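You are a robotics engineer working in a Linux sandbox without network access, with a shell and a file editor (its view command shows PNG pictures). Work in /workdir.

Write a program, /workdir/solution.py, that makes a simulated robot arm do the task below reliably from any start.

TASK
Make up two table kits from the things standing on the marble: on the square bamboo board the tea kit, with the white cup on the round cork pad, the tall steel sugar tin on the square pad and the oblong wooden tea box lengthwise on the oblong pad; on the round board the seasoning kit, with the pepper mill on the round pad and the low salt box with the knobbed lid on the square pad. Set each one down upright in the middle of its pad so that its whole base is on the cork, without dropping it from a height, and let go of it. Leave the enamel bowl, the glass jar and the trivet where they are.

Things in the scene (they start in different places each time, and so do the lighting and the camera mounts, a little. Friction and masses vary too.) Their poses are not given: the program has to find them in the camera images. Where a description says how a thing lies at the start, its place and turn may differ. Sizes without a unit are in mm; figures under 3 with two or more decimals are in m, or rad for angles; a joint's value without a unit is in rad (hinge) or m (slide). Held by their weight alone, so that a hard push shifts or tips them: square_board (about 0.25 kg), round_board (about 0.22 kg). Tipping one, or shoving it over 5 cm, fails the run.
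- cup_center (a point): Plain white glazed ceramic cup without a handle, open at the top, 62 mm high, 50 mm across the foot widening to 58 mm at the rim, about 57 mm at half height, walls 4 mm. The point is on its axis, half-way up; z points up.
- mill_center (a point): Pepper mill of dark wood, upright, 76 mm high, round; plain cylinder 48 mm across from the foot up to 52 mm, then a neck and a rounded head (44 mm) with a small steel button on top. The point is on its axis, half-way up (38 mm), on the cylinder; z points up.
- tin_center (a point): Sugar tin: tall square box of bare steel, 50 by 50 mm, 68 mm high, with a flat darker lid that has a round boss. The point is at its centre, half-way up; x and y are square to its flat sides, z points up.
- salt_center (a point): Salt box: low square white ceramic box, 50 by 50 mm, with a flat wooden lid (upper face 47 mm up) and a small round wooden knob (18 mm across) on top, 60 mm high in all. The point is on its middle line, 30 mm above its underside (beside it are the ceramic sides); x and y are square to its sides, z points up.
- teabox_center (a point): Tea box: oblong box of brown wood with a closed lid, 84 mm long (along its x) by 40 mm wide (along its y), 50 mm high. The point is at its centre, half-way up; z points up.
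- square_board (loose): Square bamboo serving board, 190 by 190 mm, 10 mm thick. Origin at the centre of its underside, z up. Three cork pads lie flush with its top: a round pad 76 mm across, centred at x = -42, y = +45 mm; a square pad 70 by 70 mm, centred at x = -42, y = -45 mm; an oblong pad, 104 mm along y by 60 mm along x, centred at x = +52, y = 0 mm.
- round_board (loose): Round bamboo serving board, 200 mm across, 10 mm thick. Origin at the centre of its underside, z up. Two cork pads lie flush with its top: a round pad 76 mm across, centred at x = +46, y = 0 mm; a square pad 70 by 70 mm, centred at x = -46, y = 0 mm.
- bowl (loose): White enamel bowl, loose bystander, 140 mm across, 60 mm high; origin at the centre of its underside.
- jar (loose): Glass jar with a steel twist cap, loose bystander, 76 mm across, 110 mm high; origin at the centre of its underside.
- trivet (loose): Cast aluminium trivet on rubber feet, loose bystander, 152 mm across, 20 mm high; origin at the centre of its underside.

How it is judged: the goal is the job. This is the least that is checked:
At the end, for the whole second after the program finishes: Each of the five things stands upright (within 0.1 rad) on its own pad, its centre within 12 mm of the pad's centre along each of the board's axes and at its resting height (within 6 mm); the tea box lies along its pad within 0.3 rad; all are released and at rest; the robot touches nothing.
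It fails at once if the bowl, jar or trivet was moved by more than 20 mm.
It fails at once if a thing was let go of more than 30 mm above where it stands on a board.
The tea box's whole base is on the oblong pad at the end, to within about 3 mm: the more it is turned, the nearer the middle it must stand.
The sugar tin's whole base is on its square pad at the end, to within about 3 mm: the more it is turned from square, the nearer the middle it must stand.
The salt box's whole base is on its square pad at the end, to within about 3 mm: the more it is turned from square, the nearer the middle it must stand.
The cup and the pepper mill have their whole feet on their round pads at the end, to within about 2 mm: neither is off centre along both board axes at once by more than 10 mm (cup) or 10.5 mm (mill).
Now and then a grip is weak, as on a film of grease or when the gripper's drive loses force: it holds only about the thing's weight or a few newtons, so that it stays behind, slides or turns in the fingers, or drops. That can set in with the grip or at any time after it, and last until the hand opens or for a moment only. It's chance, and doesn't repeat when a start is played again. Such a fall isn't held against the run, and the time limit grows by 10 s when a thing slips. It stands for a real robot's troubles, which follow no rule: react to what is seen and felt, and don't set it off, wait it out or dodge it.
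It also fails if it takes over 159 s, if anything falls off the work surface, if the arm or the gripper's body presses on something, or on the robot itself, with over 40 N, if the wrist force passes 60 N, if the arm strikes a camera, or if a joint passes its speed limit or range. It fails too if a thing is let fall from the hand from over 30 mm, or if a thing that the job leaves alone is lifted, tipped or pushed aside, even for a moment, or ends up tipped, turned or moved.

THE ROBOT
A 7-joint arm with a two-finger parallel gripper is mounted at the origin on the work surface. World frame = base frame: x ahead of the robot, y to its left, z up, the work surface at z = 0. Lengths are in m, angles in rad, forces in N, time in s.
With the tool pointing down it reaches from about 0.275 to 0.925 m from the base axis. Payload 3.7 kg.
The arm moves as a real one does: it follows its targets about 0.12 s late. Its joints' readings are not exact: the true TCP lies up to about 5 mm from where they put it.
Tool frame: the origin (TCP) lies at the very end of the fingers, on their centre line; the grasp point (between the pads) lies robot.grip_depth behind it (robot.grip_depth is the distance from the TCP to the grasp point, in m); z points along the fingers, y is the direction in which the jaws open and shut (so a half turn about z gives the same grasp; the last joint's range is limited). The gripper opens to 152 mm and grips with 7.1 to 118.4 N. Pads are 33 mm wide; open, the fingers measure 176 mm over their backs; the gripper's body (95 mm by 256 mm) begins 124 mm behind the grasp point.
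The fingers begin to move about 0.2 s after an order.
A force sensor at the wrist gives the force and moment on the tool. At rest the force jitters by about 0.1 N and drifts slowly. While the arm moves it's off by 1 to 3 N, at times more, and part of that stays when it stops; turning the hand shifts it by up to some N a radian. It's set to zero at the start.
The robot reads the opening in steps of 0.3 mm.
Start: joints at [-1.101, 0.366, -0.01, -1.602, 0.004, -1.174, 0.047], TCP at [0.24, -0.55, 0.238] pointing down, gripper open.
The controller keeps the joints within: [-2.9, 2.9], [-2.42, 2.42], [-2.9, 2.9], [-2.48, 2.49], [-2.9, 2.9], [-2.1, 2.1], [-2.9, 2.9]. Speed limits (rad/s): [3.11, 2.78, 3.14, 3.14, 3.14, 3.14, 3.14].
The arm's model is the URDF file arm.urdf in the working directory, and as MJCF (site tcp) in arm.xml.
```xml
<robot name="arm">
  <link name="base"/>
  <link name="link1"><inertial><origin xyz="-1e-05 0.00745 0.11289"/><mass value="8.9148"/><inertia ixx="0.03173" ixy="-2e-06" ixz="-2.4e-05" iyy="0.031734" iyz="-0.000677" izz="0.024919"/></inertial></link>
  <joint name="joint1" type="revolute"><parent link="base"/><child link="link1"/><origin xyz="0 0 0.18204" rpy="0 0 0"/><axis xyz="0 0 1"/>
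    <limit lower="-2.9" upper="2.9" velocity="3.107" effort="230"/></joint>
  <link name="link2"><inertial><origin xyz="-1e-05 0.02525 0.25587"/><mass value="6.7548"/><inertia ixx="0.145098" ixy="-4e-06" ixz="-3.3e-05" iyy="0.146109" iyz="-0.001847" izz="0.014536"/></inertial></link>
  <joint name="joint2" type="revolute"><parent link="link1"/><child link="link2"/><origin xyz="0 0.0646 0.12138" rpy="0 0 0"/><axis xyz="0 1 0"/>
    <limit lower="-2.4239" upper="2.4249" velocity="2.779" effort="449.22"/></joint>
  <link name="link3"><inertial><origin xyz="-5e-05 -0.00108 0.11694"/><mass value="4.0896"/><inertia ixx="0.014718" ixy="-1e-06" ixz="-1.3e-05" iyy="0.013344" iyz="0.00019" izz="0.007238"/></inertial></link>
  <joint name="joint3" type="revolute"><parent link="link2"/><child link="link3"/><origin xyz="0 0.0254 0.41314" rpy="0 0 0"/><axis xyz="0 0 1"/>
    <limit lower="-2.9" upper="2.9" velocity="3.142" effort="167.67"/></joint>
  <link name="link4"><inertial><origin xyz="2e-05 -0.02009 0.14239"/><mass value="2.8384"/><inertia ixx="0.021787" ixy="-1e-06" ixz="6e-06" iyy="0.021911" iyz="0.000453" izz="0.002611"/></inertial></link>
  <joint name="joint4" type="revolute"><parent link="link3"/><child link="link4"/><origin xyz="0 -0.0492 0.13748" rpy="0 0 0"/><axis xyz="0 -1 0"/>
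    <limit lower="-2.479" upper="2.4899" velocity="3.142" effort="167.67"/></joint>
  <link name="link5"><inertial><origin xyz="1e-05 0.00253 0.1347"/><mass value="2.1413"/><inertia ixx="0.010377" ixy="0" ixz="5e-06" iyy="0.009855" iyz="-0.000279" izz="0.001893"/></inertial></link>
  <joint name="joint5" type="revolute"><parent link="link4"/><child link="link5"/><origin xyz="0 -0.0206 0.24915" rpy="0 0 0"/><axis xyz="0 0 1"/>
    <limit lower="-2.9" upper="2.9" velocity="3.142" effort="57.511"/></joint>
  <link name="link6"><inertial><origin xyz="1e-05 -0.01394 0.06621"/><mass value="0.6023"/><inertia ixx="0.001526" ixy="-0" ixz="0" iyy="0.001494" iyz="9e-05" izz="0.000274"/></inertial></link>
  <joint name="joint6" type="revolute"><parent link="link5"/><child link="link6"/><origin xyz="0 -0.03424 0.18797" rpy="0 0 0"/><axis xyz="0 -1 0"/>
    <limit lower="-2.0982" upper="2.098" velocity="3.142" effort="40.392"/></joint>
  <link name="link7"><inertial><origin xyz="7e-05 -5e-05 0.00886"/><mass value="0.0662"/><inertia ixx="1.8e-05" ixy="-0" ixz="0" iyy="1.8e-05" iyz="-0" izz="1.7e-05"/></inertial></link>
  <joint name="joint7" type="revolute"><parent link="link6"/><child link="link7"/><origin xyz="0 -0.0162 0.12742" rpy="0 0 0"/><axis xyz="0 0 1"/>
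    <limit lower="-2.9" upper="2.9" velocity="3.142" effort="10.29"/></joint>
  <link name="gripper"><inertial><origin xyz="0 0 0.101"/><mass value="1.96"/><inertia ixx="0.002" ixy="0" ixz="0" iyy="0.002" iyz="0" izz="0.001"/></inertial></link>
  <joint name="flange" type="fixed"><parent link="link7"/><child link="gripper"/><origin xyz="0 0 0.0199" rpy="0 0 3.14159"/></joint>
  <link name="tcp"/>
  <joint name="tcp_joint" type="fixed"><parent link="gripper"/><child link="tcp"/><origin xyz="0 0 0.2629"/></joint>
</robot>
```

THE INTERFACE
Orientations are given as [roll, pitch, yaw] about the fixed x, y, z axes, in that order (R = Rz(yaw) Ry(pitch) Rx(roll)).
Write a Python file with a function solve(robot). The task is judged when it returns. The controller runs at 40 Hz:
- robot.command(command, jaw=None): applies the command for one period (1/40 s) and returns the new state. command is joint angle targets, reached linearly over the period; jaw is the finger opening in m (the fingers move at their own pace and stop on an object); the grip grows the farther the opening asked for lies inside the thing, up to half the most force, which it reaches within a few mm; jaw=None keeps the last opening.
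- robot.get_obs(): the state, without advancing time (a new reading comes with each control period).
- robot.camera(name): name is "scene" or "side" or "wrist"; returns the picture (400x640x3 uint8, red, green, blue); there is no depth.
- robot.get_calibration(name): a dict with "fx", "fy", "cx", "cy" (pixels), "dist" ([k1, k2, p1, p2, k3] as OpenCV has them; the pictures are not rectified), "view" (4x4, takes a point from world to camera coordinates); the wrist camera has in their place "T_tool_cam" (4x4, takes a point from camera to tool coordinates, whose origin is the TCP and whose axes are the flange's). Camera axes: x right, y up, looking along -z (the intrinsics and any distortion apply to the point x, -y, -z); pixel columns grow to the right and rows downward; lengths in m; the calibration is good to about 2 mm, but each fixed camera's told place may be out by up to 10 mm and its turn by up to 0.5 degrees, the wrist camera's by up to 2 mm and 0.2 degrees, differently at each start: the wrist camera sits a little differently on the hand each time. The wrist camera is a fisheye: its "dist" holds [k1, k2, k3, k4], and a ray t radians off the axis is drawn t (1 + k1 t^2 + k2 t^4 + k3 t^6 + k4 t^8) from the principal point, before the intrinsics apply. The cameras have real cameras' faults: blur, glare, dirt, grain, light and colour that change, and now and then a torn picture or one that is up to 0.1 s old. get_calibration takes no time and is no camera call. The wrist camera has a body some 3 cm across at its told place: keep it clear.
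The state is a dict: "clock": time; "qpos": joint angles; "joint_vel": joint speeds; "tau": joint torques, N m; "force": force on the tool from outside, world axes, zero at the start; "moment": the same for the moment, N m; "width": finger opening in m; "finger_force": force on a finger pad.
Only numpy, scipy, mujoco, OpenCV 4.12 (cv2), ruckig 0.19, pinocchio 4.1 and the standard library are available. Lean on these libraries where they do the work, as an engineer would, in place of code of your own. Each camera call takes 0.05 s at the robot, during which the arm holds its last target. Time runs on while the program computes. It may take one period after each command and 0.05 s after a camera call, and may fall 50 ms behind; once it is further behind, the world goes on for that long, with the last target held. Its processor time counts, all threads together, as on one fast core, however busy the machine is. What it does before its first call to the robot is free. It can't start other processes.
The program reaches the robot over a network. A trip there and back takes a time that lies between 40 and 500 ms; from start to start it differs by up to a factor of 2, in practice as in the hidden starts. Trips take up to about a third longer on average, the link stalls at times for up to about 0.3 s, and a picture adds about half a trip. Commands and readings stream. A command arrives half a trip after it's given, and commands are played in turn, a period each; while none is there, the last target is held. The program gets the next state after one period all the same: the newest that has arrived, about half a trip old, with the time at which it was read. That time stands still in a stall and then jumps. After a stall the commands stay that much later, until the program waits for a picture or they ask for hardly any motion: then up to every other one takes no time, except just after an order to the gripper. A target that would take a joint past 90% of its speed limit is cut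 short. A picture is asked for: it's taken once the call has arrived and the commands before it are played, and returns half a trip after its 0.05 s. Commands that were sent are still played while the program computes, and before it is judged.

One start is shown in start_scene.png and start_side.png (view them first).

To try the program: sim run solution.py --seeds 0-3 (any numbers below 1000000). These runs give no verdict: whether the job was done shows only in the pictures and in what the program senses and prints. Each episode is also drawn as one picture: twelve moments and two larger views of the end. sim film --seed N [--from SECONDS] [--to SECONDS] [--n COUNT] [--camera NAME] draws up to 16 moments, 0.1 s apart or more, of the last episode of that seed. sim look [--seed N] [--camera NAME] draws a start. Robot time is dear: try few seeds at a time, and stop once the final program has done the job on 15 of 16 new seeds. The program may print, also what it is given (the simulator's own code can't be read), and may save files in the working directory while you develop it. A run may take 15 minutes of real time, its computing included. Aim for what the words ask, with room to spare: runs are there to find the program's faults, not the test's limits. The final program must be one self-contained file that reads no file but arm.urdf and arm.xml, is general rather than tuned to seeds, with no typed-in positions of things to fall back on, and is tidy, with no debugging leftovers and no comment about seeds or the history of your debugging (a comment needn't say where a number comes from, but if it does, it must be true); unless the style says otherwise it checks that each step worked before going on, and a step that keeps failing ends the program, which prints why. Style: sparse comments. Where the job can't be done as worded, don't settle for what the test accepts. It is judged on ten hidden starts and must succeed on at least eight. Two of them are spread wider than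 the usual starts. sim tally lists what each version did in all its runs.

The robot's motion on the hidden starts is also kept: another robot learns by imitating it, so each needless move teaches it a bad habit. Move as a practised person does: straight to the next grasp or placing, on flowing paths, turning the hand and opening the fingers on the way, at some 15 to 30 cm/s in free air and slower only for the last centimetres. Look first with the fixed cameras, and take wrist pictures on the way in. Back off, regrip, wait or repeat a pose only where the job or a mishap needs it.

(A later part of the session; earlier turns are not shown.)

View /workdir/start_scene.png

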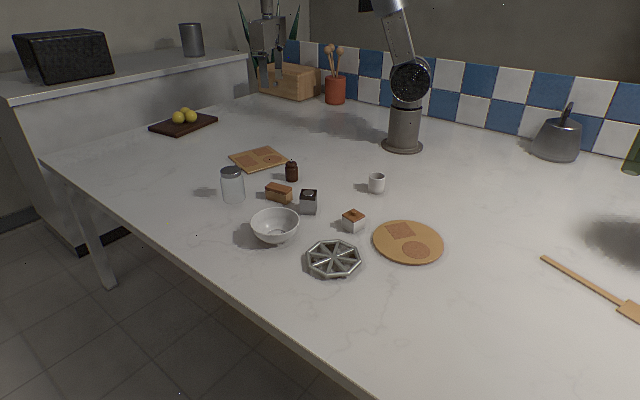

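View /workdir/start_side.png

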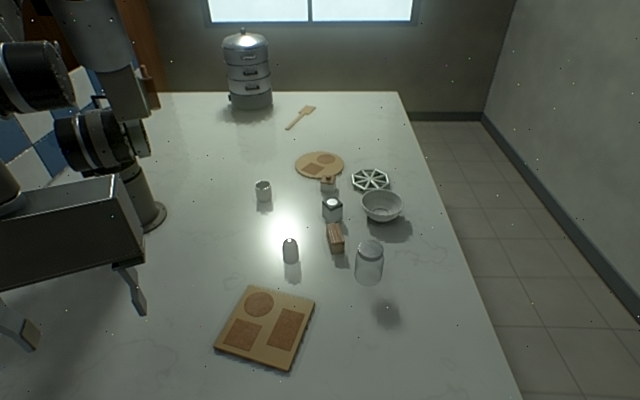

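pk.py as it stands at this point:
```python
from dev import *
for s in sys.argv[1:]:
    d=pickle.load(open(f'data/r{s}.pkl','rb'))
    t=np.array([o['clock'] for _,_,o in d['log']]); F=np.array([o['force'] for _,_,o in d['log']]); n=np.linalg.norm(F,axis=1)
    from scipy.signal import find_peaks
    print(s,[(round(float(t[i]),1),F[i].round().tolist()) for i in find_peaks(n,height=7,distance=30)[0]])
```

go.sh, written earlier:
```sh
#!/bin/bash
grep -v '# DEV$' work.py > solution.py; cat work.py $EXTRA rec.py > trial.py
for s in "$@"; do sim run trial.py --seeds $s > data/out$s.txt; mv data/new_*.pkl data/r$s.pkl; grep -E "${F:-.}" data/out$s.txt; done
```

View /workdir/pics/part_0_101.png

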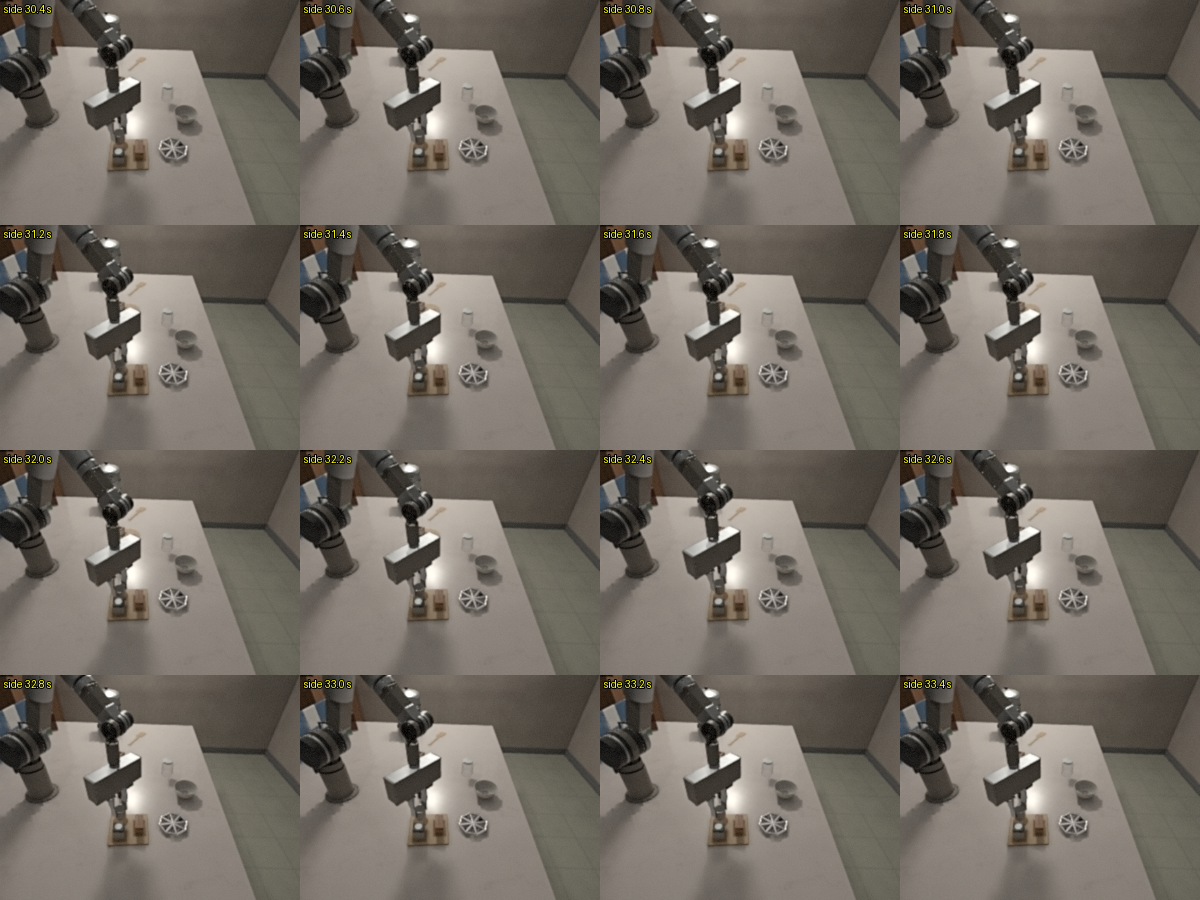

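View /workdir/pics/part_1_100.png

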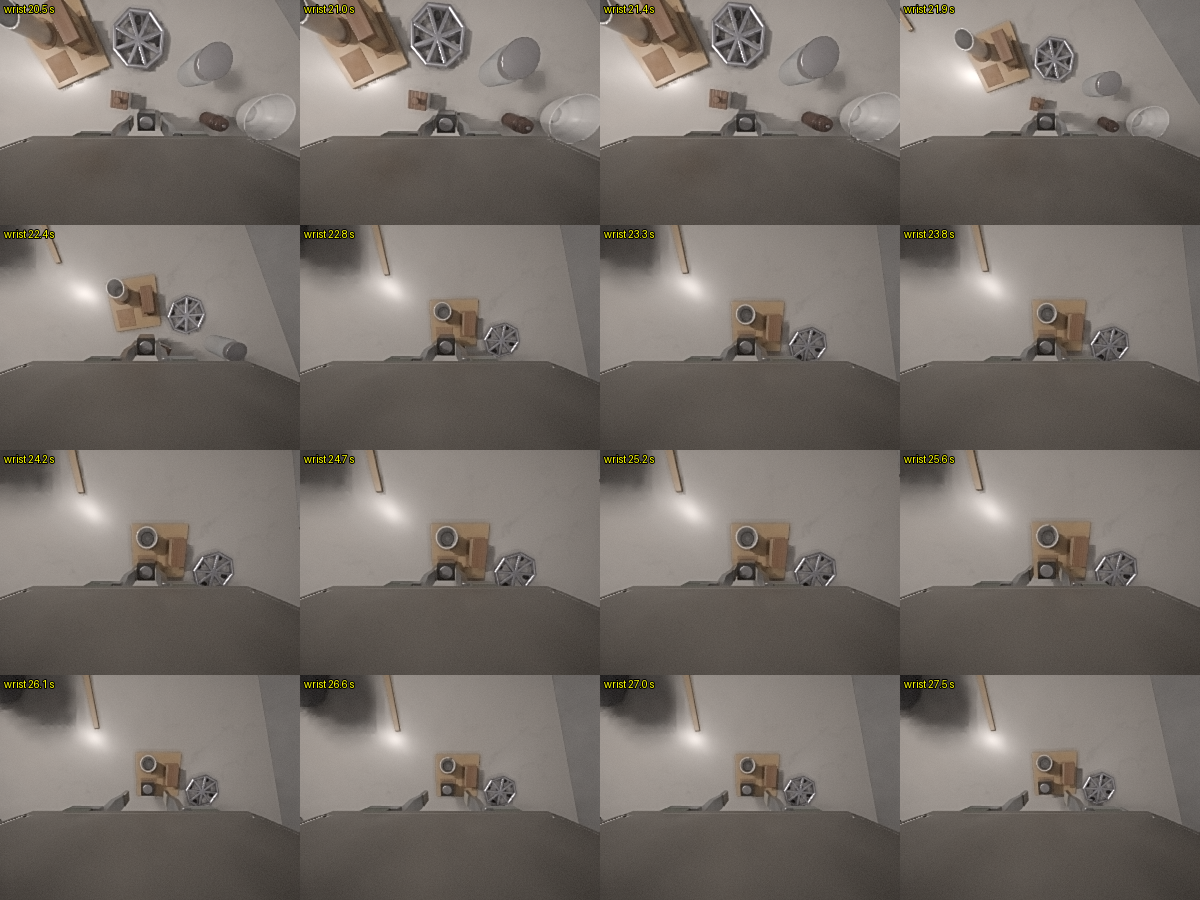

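```bash
cd /workdir && sim film --seed 101 --from 30.5 --to 32.0 --n 16 --camera wrist; cat rec.py; cat lg.py; ls -t data/r*.pkl | head -12
```

```text
picture: /workdir/pics/part_2_101.png


import pickle as _pk, time as _t
_solve = solve
class _Rec:
    def __init__(s, r):
        s.r=r; s.grip_depth=r.grip_depth; s.d={'cal':{},'shots':[],'log':[]}
    def get_obs(s): return s.r.get_obs()
    def get_calibration(s,n): s.d['cal'][n]=s.r.get_calibration(n); return s.d['cal'][n]
    def command(s,q,jaw=None): o=s.r.command(q,jaw); s.d['log'].append((np.array(q),jaw,o)); return o
    def camera(s,n): im=s.r.camera(n); len(s.d['shots'])<78 and s.d['shots'].append((n,im,s.r.get_obs(),len(s.d['log']))); return im
def solve(robot):
    r=_Rec(robot)
    try: _solve(r)
    finally: _pk.dump(r.d,open('data/new_%d.pkl'%(_t.time()*1000),'wb'))
from dev import *
import solution as S
d=pickle.load(open(f'data/r{sys.argv[1]}.pkl','rb'))
class R: get_obs=lambda s:d['log'][0][2]
A=S.Arm(R()); k=int(sys.argv[4]) if len(sys.argv)>4 else 2
for q,j,o in d['log'][::k]:
    if float(sys.argv[2])<=o['clock']<=float(sys.argv[3]): print('%.2f'%o['clock'],(A.forward(q)[:3,3]*1e3).round(1),(A.forward(o['qpos'])[:3,3]*1e3).round(1),'%.1f %.1f ff %.1f'%(j*1e3,o['width']*1e3,o['finger_force']),o['force'].round(1))
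data/r14.pkl
data/r48.pkl
data/r45.pkl
data/r50.pkl
data/r21.pkl
data/r51.pkl
data/r13.pkl
data/r10.pkl
data/r10cup.pkl
data/r12.pkl
data/r11.pkl
data/r9.pkl
```

View /workdir/pics/part_2_101.png

```bash
cd /workdir && cat > ez.py <<'E'
import pickle,sys,numpy as np
for s in sys.argv[1:]:
    L=pickle.load(open(f'data/r{s}.pkl','rb'))['log']
    for i in range(1,len(L)):
        j0,j1=L[i-1][1],L[i][1]; o=L[i][2]
        if j1>j0+.005 and abs(j1-o['width'])<.001 and o['finger_force']>20:
            k=i
            while k<len(L) and L[k][1]==j1:k+=1
            print(s,'t%.1f w%.1f jaw%.2f'%(o['clock'],o['width']*1e3,j1*1e3),' '.join('%.0f'%L[m][2]['finger_force'] for m in range(i+6,min(k+6,i+34))))
E
python3 ez.py 14 48 45 50 21 51 12 11
```

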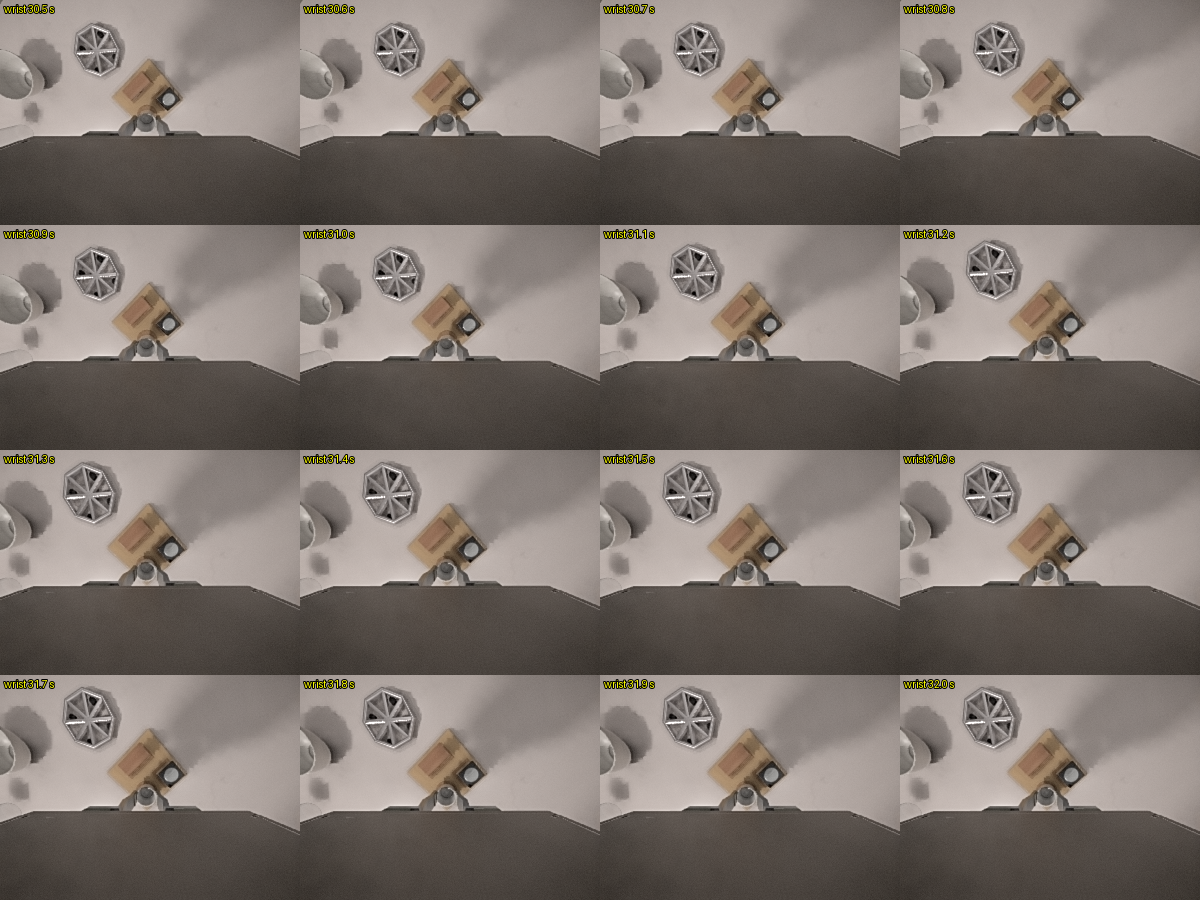

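```text
14 t19.8 w47.4 jaw47.34 59 59 59 59 59 41 34 30 27 27 27 27 27 27 27 27 27 27 27 27 27 27 27 27 27 27 27 27
14 t39.2 w49.9 jaw49.65 59 59 59 59 59 59 22 20 19 18 18 18 18 18 18 18 18 18 18 18 18 18 18 18 18 18 18 18
14 t60.2 w49.7 jaw49.40 59 59 59 59 59 59 35 26 25 25 25 25 25 25 25 25 25 25 25 25 25 25 25 25 25 25 25 25
14 t83.1 w39.9 jaw39.61 59 59 59 59 59 59 20 16 16 16 16 16 16 16 16 16 16 16 16 16 16 16 16
14 t94.7 w57.5 jaw57.50 59 59 59 59 59 41 26 22 19 19 19 19 18 18 18 18 18 18 18 18 18 18 18 18 18
48 t8.8 w49.7 jaw49.40 59 59 59 59 59 28 24 23 23 23 23 23 23 23 23 23 23 23 23 23 23 23 23 23
48 t16.4 w55.5 jaw55.45 53 53 53 53 39 20 17 16 16 16 16 16 16 16 16 16 16 16 16 16 16 16 16 16 16 16 16 16
48 t23.9 w39.9 jaw39.61 59 59 59 59 59 31 25 24 23 23 23 23 23 23 23 23 23 23 23 23 23 23 23 23 23 23 23 23
48 t31.9 w47.2 jaw47.09 59 59 59 59 59 30 25 23 23 22 22 22 22 22 22 22 22 22 22 22 22 22 22 22 22 22
48 t39.2 w49.7 jaw49.40 59 59 59 59 59 29 25 24 24 24 24 24 24 24 24 24 24 24 24 24 24 24 24 24 24 24 24 24
45 t8.4 w49.7 jaw49.40 59 59 59 59 59 28 24 23 23 23 23 23 23 22 23 23 23 23 23 23 23 23 23
45 t15.9 w57.2 jaw57.25 59 59 59 59 59 32 25 23 23 22 22 22 22 22 22 22 22 22 22 22 22 22 22 22 22 22 22 22
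45 t21.9 w49.7 jaw49.40 59 59 59 59 59 27 23 23 23 23 23 23 23 23 23 23 23 23 23 23 23 23 23 23
45 t29.3 w46.9 jaw46.84 59 59 59 59 59 30 23 22 21 21 21 21 21 21 21 21 21 21 21 21 21 21 21 21 21 21 21
45 t36.5 w39.9 jaw39.61 59 59 59 59 59 24 18 17 17 17 17 17 17 17 17 17 17 17 17 17 17 17 17 17 17 17 17
50 t8.2 w49.7 jaw49.40 59 59 59 59 59 26 23 23 23 23 23 23 23 23 23 23 23 23 23 23 23 23 23 23 23 23 23
50 t16.0 w39.9 jaw39.61 59 59 59 59 59 20 16 15 15 15 15 15 15 15 15 15 15 15 15 15 15 15 15
50 t24.0 w46.9 jaw46.84 59 59 59 59 59 29 24 22 22 22 22 22 22 22 22 22 19 21 21 21 21 21 21 21
50 t31.5 w57.0 jaw57.00 59 59 59 59 59 30 23 21 20 20 20 20 20 20 20 20 20 20 20 20 20 20 20 20 20 20 20 20
50 t38.6 w49.9 jaw49.65 59 59 59 59 59 28 22 21 20 20 20 20 20 20 20 20 20 20 20 20 20 20 20 20 20 20 20 20
21 t8.9 w47.2 jaw47.09 59 59 59 59 59 29 25 23 22 22 22 22 22 22 22 22 22 22 22 22 22 22 22 22 22
21 t16.5 w39.9 jaw39.61 59 59 59 59 59 23 17 16 16 16 16 16 16 16 16 16 16 16 16 16 16 16
21 t23.6 w49.7 jaw49.40 59 59 59 59 59 27 23 23 23 23 23 23 23 23 23 23 23 23 23 23 23 23 23
21 t34.7 w55.5 jaw55.49 59 59 59 59 38 20 16 15 15 15 15 15 15 15 15 15 15 15 15 15 15 15
21 t41.4 w49.7 jaw49.40 59 59 59 59 59 30 25 25 24 24 24 24 24 24 24 24 24 24 24 24 24 24 24 24 24 24 24 24
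51 t8.5 w49.7 jaw49.40 59 59 59 59 59 30 23 23 23 23 23 23 23 23 23 23 23 23 23 23 23 23 23
51 t14.8 w57.2 jaw57.25 59 59 59 59 59 36 28 24 23 23 23 23 23 23 23 23 23 23 23 23 23 23 23 23
51 t22.0 w39.9 jaw39.61 59 59 59 59 59 29 18 16 16 16 16 16 16 16 16 16 16 16 16 16 16 16 16 16 16
51 t29.7 w46.9 jaw46.84 59 59 59 59 59 34 27 25 24 24 24 24 24 24 24 24 24 24 24 24 24 24 24 24 24 24
51 t37.1 w49.7 jaw49.40 59 59 59 59 59 32 24 23 23 23 23 23 23 23 23 23 23 23 23 23 23 23 23
12 t8.9 w49.7 jaw49.40 59 59 59 59 59 26 23 23 23 23 23 23 23 23 23 23 23 23 23 23 23 23 23 23 23 23 23 23
12 t21.2 w49.7 jaw49.40 59 59 59 59 59 30 26 26 26 26 26 26 26 26 26 26 26 26 26 26 26 26 26 26 26 26 26 26
12 t29.1 w39.9 jaw39.61 59 59 59 59 59 22 17 16 16 16 16 16 16 16 16 16 16 16 16 16 16 16 16 16 16 16 16 16
12 t35.7 w56.5 jaw56.52 59 59 59 59 53 27 20 18 18 17 17 17 17 17 17 17 17 17 17 17 17 17 17 17 17 17 17 17
12 t42.9 w47.2 jaw47.09 59 59 59 59 59 30 26 24 23 23 23 23 23 23 23 23 23 23 23 23 23 23 23 23 23 23 23 23
11 t9.2 w57.0 jaw57.03 59 59 59 59 59 35 26 23 22 22 22 22 22 22 22 22 22 22 22 22 22 22 22 22 22 22 22 22
11 t16.1 w39.9 jaw39.61 59 59 59 59 59 31 20 18 17 17 17 17 17 17 17 17 17 17 17 17 17 17 17 17 17 17 17 17
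11 t23.8 w49.9 jaw49.65 33 33 33 33 59 27 15 13 13 13 13 13 13 13 13 13 13 13 13 13 13 13 13 13 13 13 13 13
11 t31.2 w49.7 jaw49.40 59 59 59 59 59 34 26 24 24 24 24 24 24 24 24 24 24 24 24 24 24 24 24 24 24 24 24 24
11 t37.9 w47.2 jaw47.09 59 59 59 59 59 33 28 25 24 24 24 24 24 24 24 24 24 24 24 24 24 24 24 24 24 24 24 24
```

```bash
cd /workdir && sim film --seed 101 --from 27.4 --to 31.9 --n 16 --camera wrist && sim film --seed 101 --from 30.7 --to 31.6 --n 4 --camera scene && python3 - <<'E'
import cv2,numpy as np,glob,os
f=sorted(glob.glob('pics/part_*_101.png'),key=os.path.getmtime)
im=cv2.imread(f[-2]); print(f,im.shape,cv2.imread(f[-1]).shape)
t=[cv2.resize(im[r*225+95:r*225+140,c*300+116:c*300+176],None,fx=5,fy=5,interpolation=cv2.INTER_CUBIC) for r in range(4) for c in range(4)]
cv2.imwrite('pics/a.png',np.vstack([np.hstack(t[i*4:i*4+4]) for i in range(4)]))
E
```

View /workdir/pics/a.png

```text
picture: /workdir/pics/part_3_101.png
picture: /workdir/pics/part_4_101.png
['pics/part_0_101.png', 'pics/part_2_101.png', 'pics/part_3_101.png', 'pics/part_4_101.png'] (900, 1200, 3) (900, 1200, 3)
```

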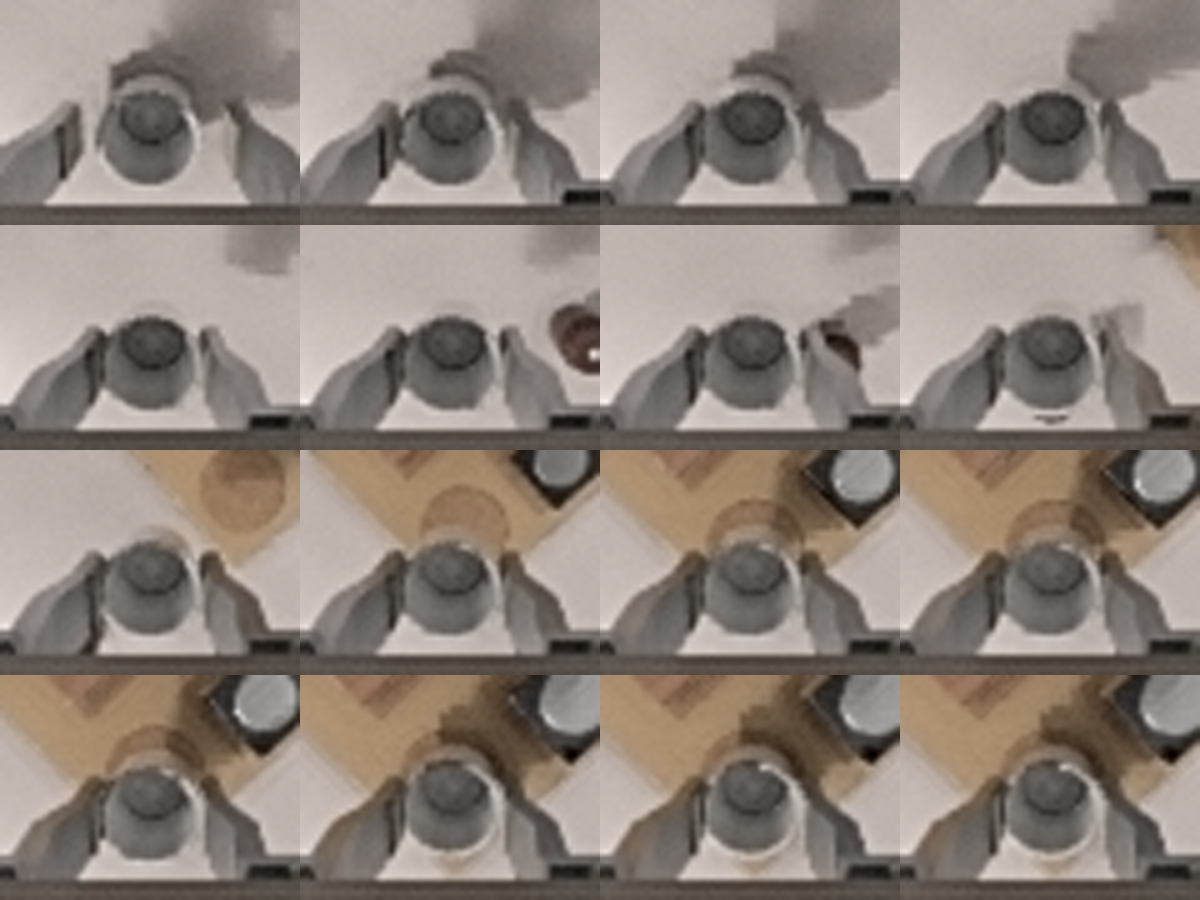

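```bash
cd /workdir && F='seed|peaks|:|search|Error|line' ./go.sh 101; python3 ez.py 101
```

```text
seed 101: ran (41.27 s, 2.12 s of it while the program computed)
  peaks (forces smoothed over 0.04 s; joint_speed as a share of its limit): {'wrist_N': 5.18, 'joint_speed': 0.49}
  printed:
     10.2 s  tin: on its pad, off by 2.5, 0.7 mm and -0.02 rad
     16.8 s  teabox: on its pad, off by -0.4, 1.5 mm and -0.02 rad
     24.3 s  salt: on its pad, off by -1.5, -2.5 mm and 0.04 rad
     31.8 s  cup: on its pad, off by -0.6, -1.8 mm and 0.00 rad
     39.1 s  mill: on its pad, off by -0.4, 2.0 mm and 0.00 rad
seed 101 drawn, picture: /workdir/pics/film_44_101.png
101 t9.2 w49.7 jaw49.40 59 59 59 59 59 29 25 24 24 24 24 24 24 24 24 24 24 24 24 24 24 24 24
101 t15.8 w83.8 jaw83.53 59 59 59 59 59 26 21 21 20 20 20 20 20 20 20 20 20 20 20 20 20 20 20
101 t23.3 w49.7 jaw49.40 59 59 59 59 59 26 23 23 23 23 23 23 23 23 23 23 23 23 23 23 23 23 23
101 t30.8 w57.0 jaw57.00 59 59 59 59 58 28 21 19 18 18 17 17 17 17 17 17 17 17 17 17 17 17 17
101 t38.0 w47.2 jaw47.09 59 59 59 59 59 32 27 26 25 24 24 24 24 24 24 24 24 24 24 24 24 24 24 24 24 24 24 24
```

```bash
cd /workdir && md5sum solution.py && sim run solution.py --seeds 104-107 | tee data/final_b.txt
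```

```text
a2e0605a0219958bbfbc430c446cd979  solution.py
seed 104: ran (40.56 s, 1.86 s of it while the program computed)
  peaks (forces smoothed over 0.04 s; joint_speed as a share of its limit): {'wrist_N': 5.64, 'joint_speed': 0.41}
  printed:
      9.3 s  salt: on its pad, off by -1.3, -2.5 mm and 0.01 rad
     16.8 s  teabox: on its pad, off by 0.1, -0.4 mm and 0.00 rad
     23.2 s  cup: on its pad, off by -0.5, 0.3 mm and 0.00 rad
     31.0 s  mill: on its pad, off by 1.1, -0.8 mm and 0.00 rad
     38.3 s  tin: on its pad, off by 1.1, 1.1 mm and -0.01 rad
     39.2 s  both kits are made up
seed 105: ran (43.3 s, 1.72 s of it while the program computed)
  peaks (forces smoothed over 0.04 s; joint_speed as a share of its limit): {'wrist_N': 35.22, 'joint_speed': 0.26}
  printed:
      9.9 s  cup: on its pad, off by 2.5, 1.6 mm and 0.00 rad
     16.6 s  tin: on its pad, off by 0.8, 1.0 mm and 0.02 rad
     24.7 s  salt: on its pad, off by 0.7, -1.0 mm and 0.01 rad
     33.0 s  teabox: on its pad, off by 2.3, 0.7 mm and 0.03 rad
     41.1 s  mill: on its pad, off by 0.2, 0.0 mm and 0.00 rad
     42.0 s  both kits are made up
seed 106: ran (41.9 s, 1.77 s of it while the program computed)
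  peaks (forces smoothed over 0.04 s; joint_speed as a share of its limit): {'wrist_N': 5.33, 'joint_speed': 0.29}
  printed:
      9.0 s  tin: on its pad, off by 0.6, -0.5 mm and -0.01 rad
     16.9 s  salt: on its pad, off by -0.1, -0.3 mm and 0.00 rad
     24.9 s  teabox: on its pad, off by -2.0, 0.6 mm and 0.01 rad
     32.6 s  mill: on its pad, off by 0.1, 0.9 mm and 0.00 rad
     39.7 s  cup: on its pad, off by 1.1, -0.8 mm and 0.00 rad
     40.6 s  both kits are made up
seed 107: ran (42.5 s, 2.07 s of it while the program computed)
  peaks (forces smoothed over 0.04 s; joint_speed as a share of its limit): {'wrist_N': 5.24, 'joint_speed': 0.36}
  printed:
     10.7 s  salt: on its pad, off by -1.8, -0.7 mm and 0.01 rad
     18.7 s  mill: on its pad, off by -0.5, -1.2 mm and 0.00 rad
     26.1 s  cup: on its pad, off by -0.3, 0.6 mm and 0.00 rad
     32.9 s  tin: on its pad, off by -0.4, 1.7 mm and 0.01 rad
     40.3 s  teabox: on its pad, off by -0.7, 2.4 mm and 0.03 rad
     41.2 s  both kits are made up
seed 104 drawn, picture: /workdir/pics/film_48_104.png
seed 105 drawn, picture: /workdir/pics/film_48_105.png
seed 106 drawn, picture: /workdir/pics/film_48_106.png
seed 107 drawn, picture: /workdir/pics/film_48_107.png
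4 run
```

View /workdir/pics/film_48_104.png

View /workdir/pics/film_48_105.png

View /workdir/pics/film_48_106.png

View /workdir/pics/film_48_107.png

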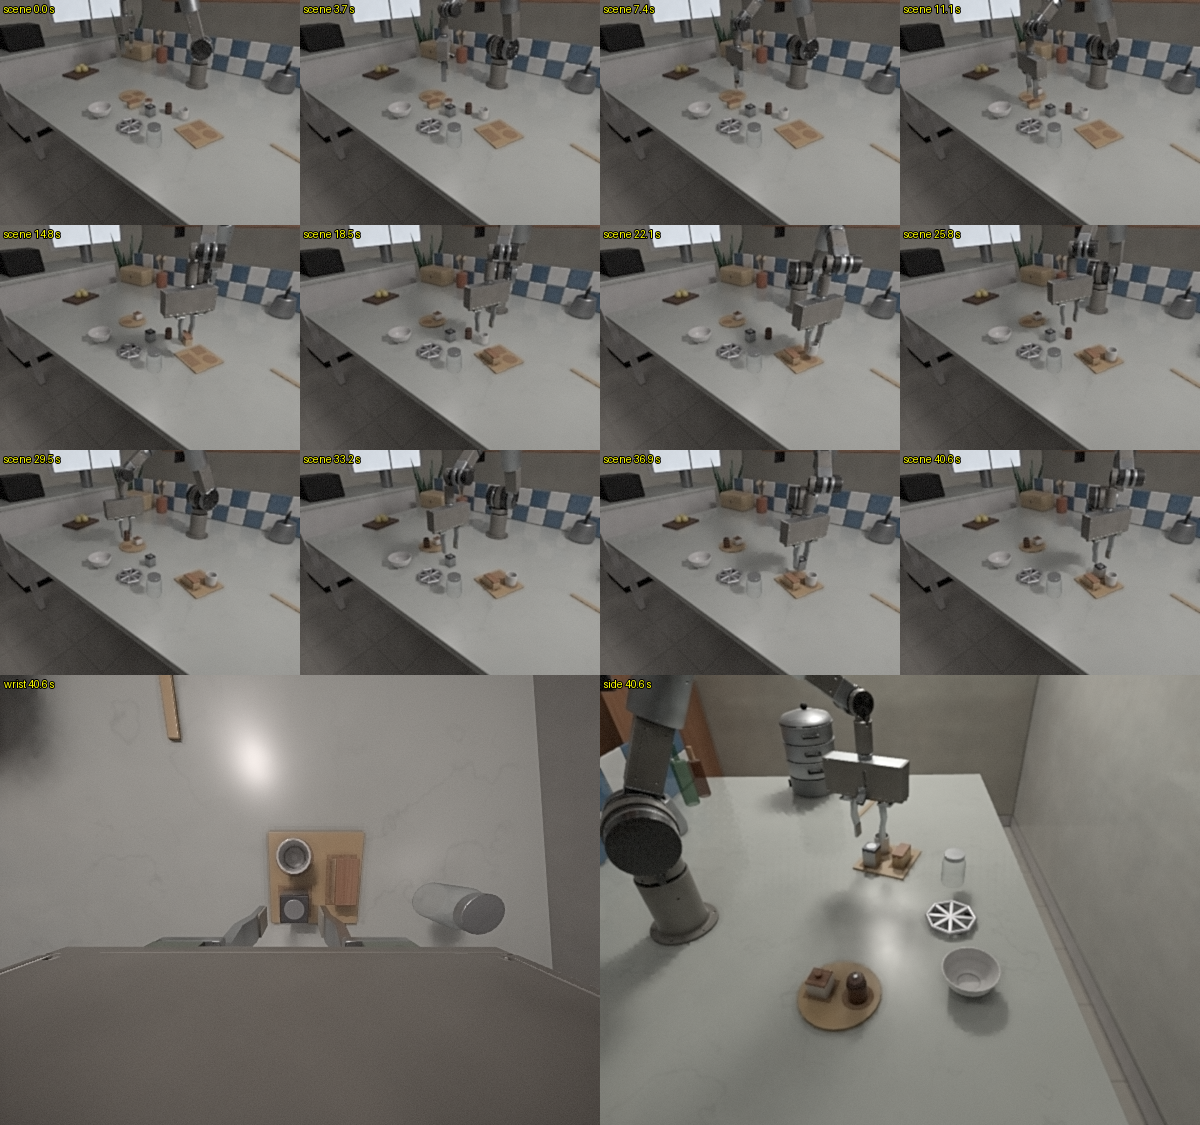

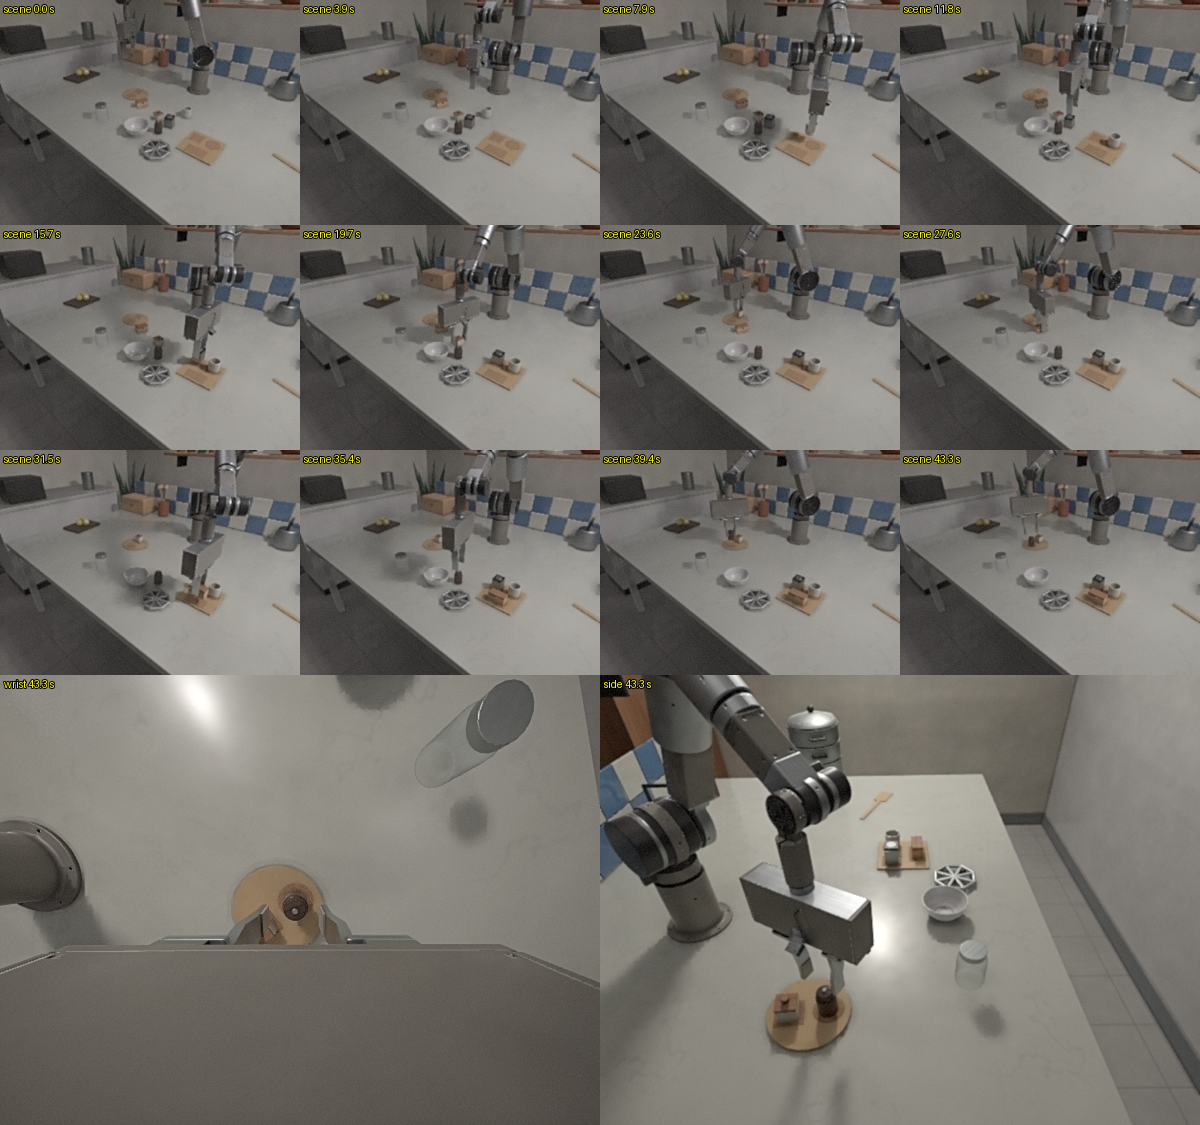

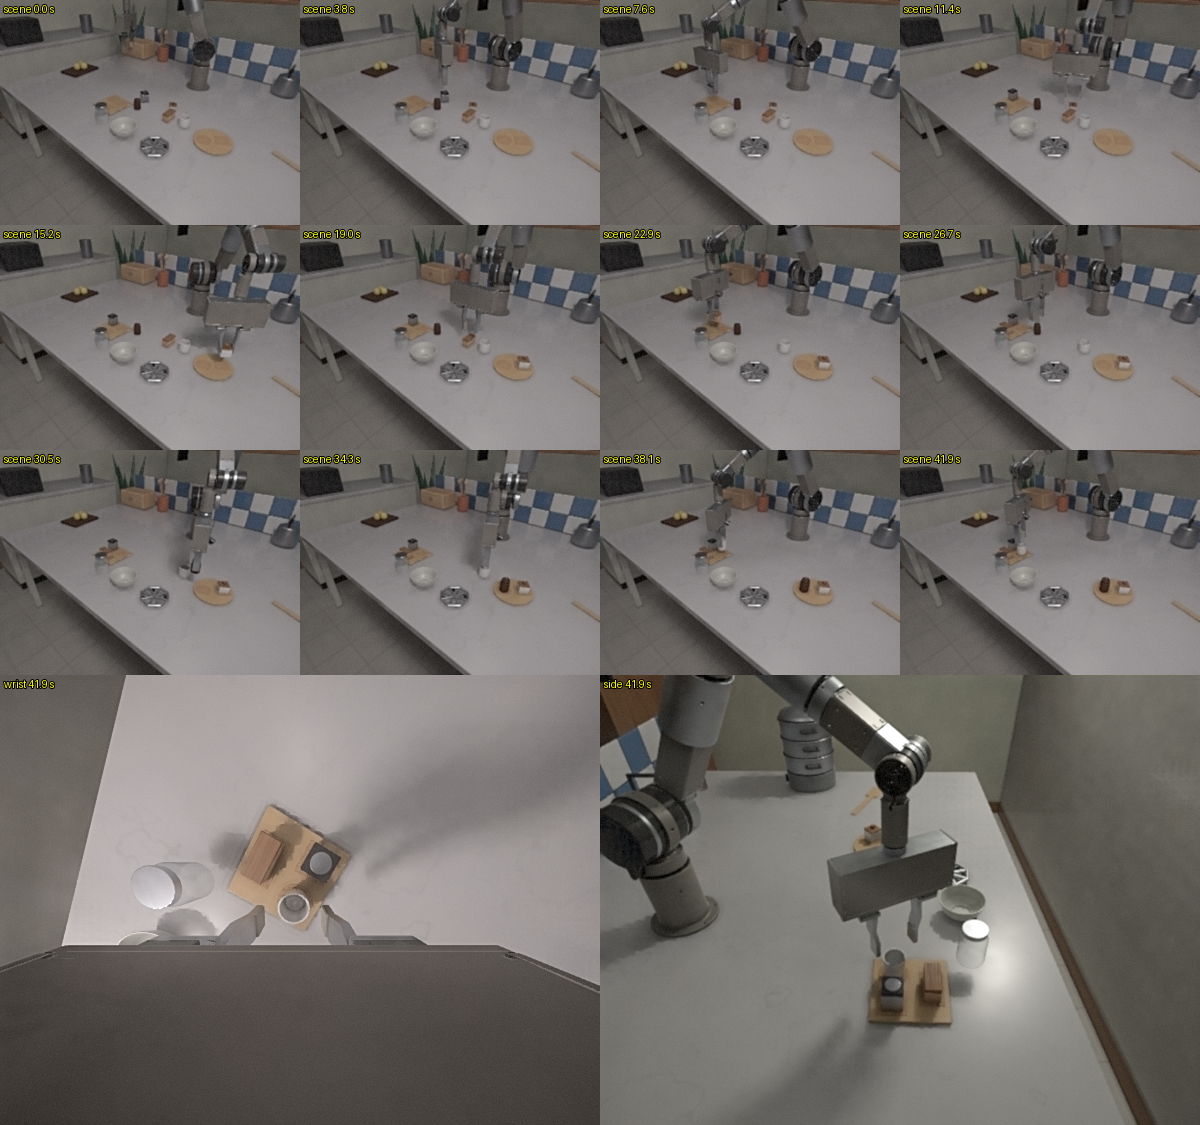

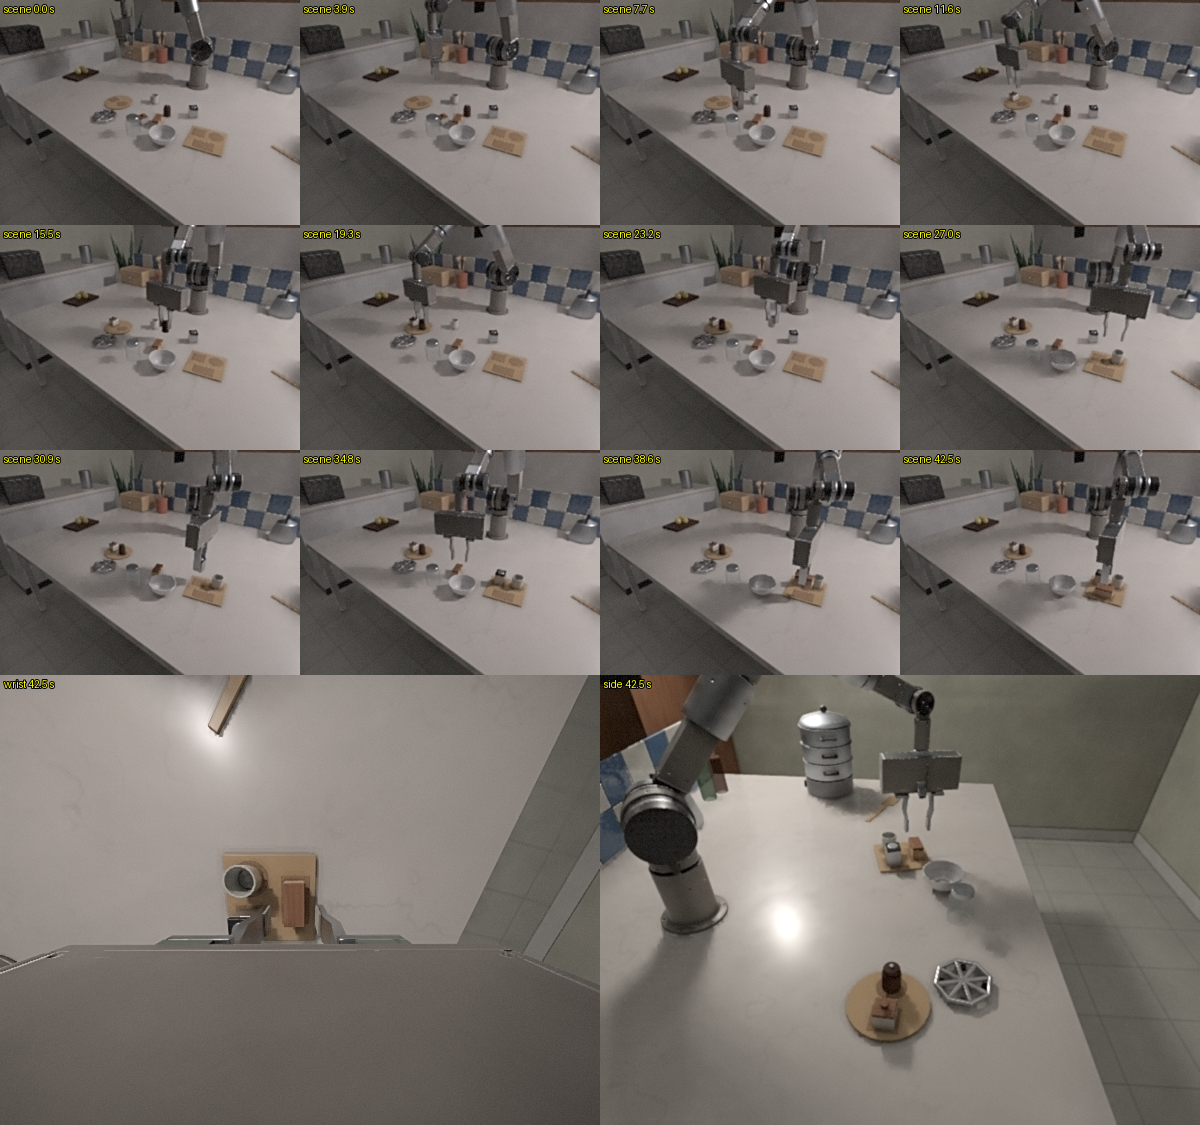

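```bash
cd /workdir && F='seed|peaks|:|search|Error|line' ./go.sh 105; python3 pk.py 105
```

```text
seed 105: ran (43.3 s, 1.72 s of it while the program computed)
  peaks (forces smoothed over 0.04 s; joint_speed as a share of its limit): {'wrist_N': 38.31, 'joint_speed': 0.26}
  printed:
      9.8 s  cup: on its pad, off by 1.7, 1.0 mm and 0.00 rad
     16.6 s  tin: on its pad, off by 0.1, 0.9 mm and 0.03 rad
     24.9 s  salt: on its pad, off by 0.7, -1.1 mm and 0.01 rad
     33.1 s  teabox: on its pad, off by 1.4, 2.4 mm and 0.02 rad
     41.1 s  mill: on its pad, off by 0.3, -0.4 mm and 0.00 rad
seed 105 drawn, picture: /workdir/pics/film_49_105.png
105 [(24.4, [-0.0, 5.0, 38.0])]
```

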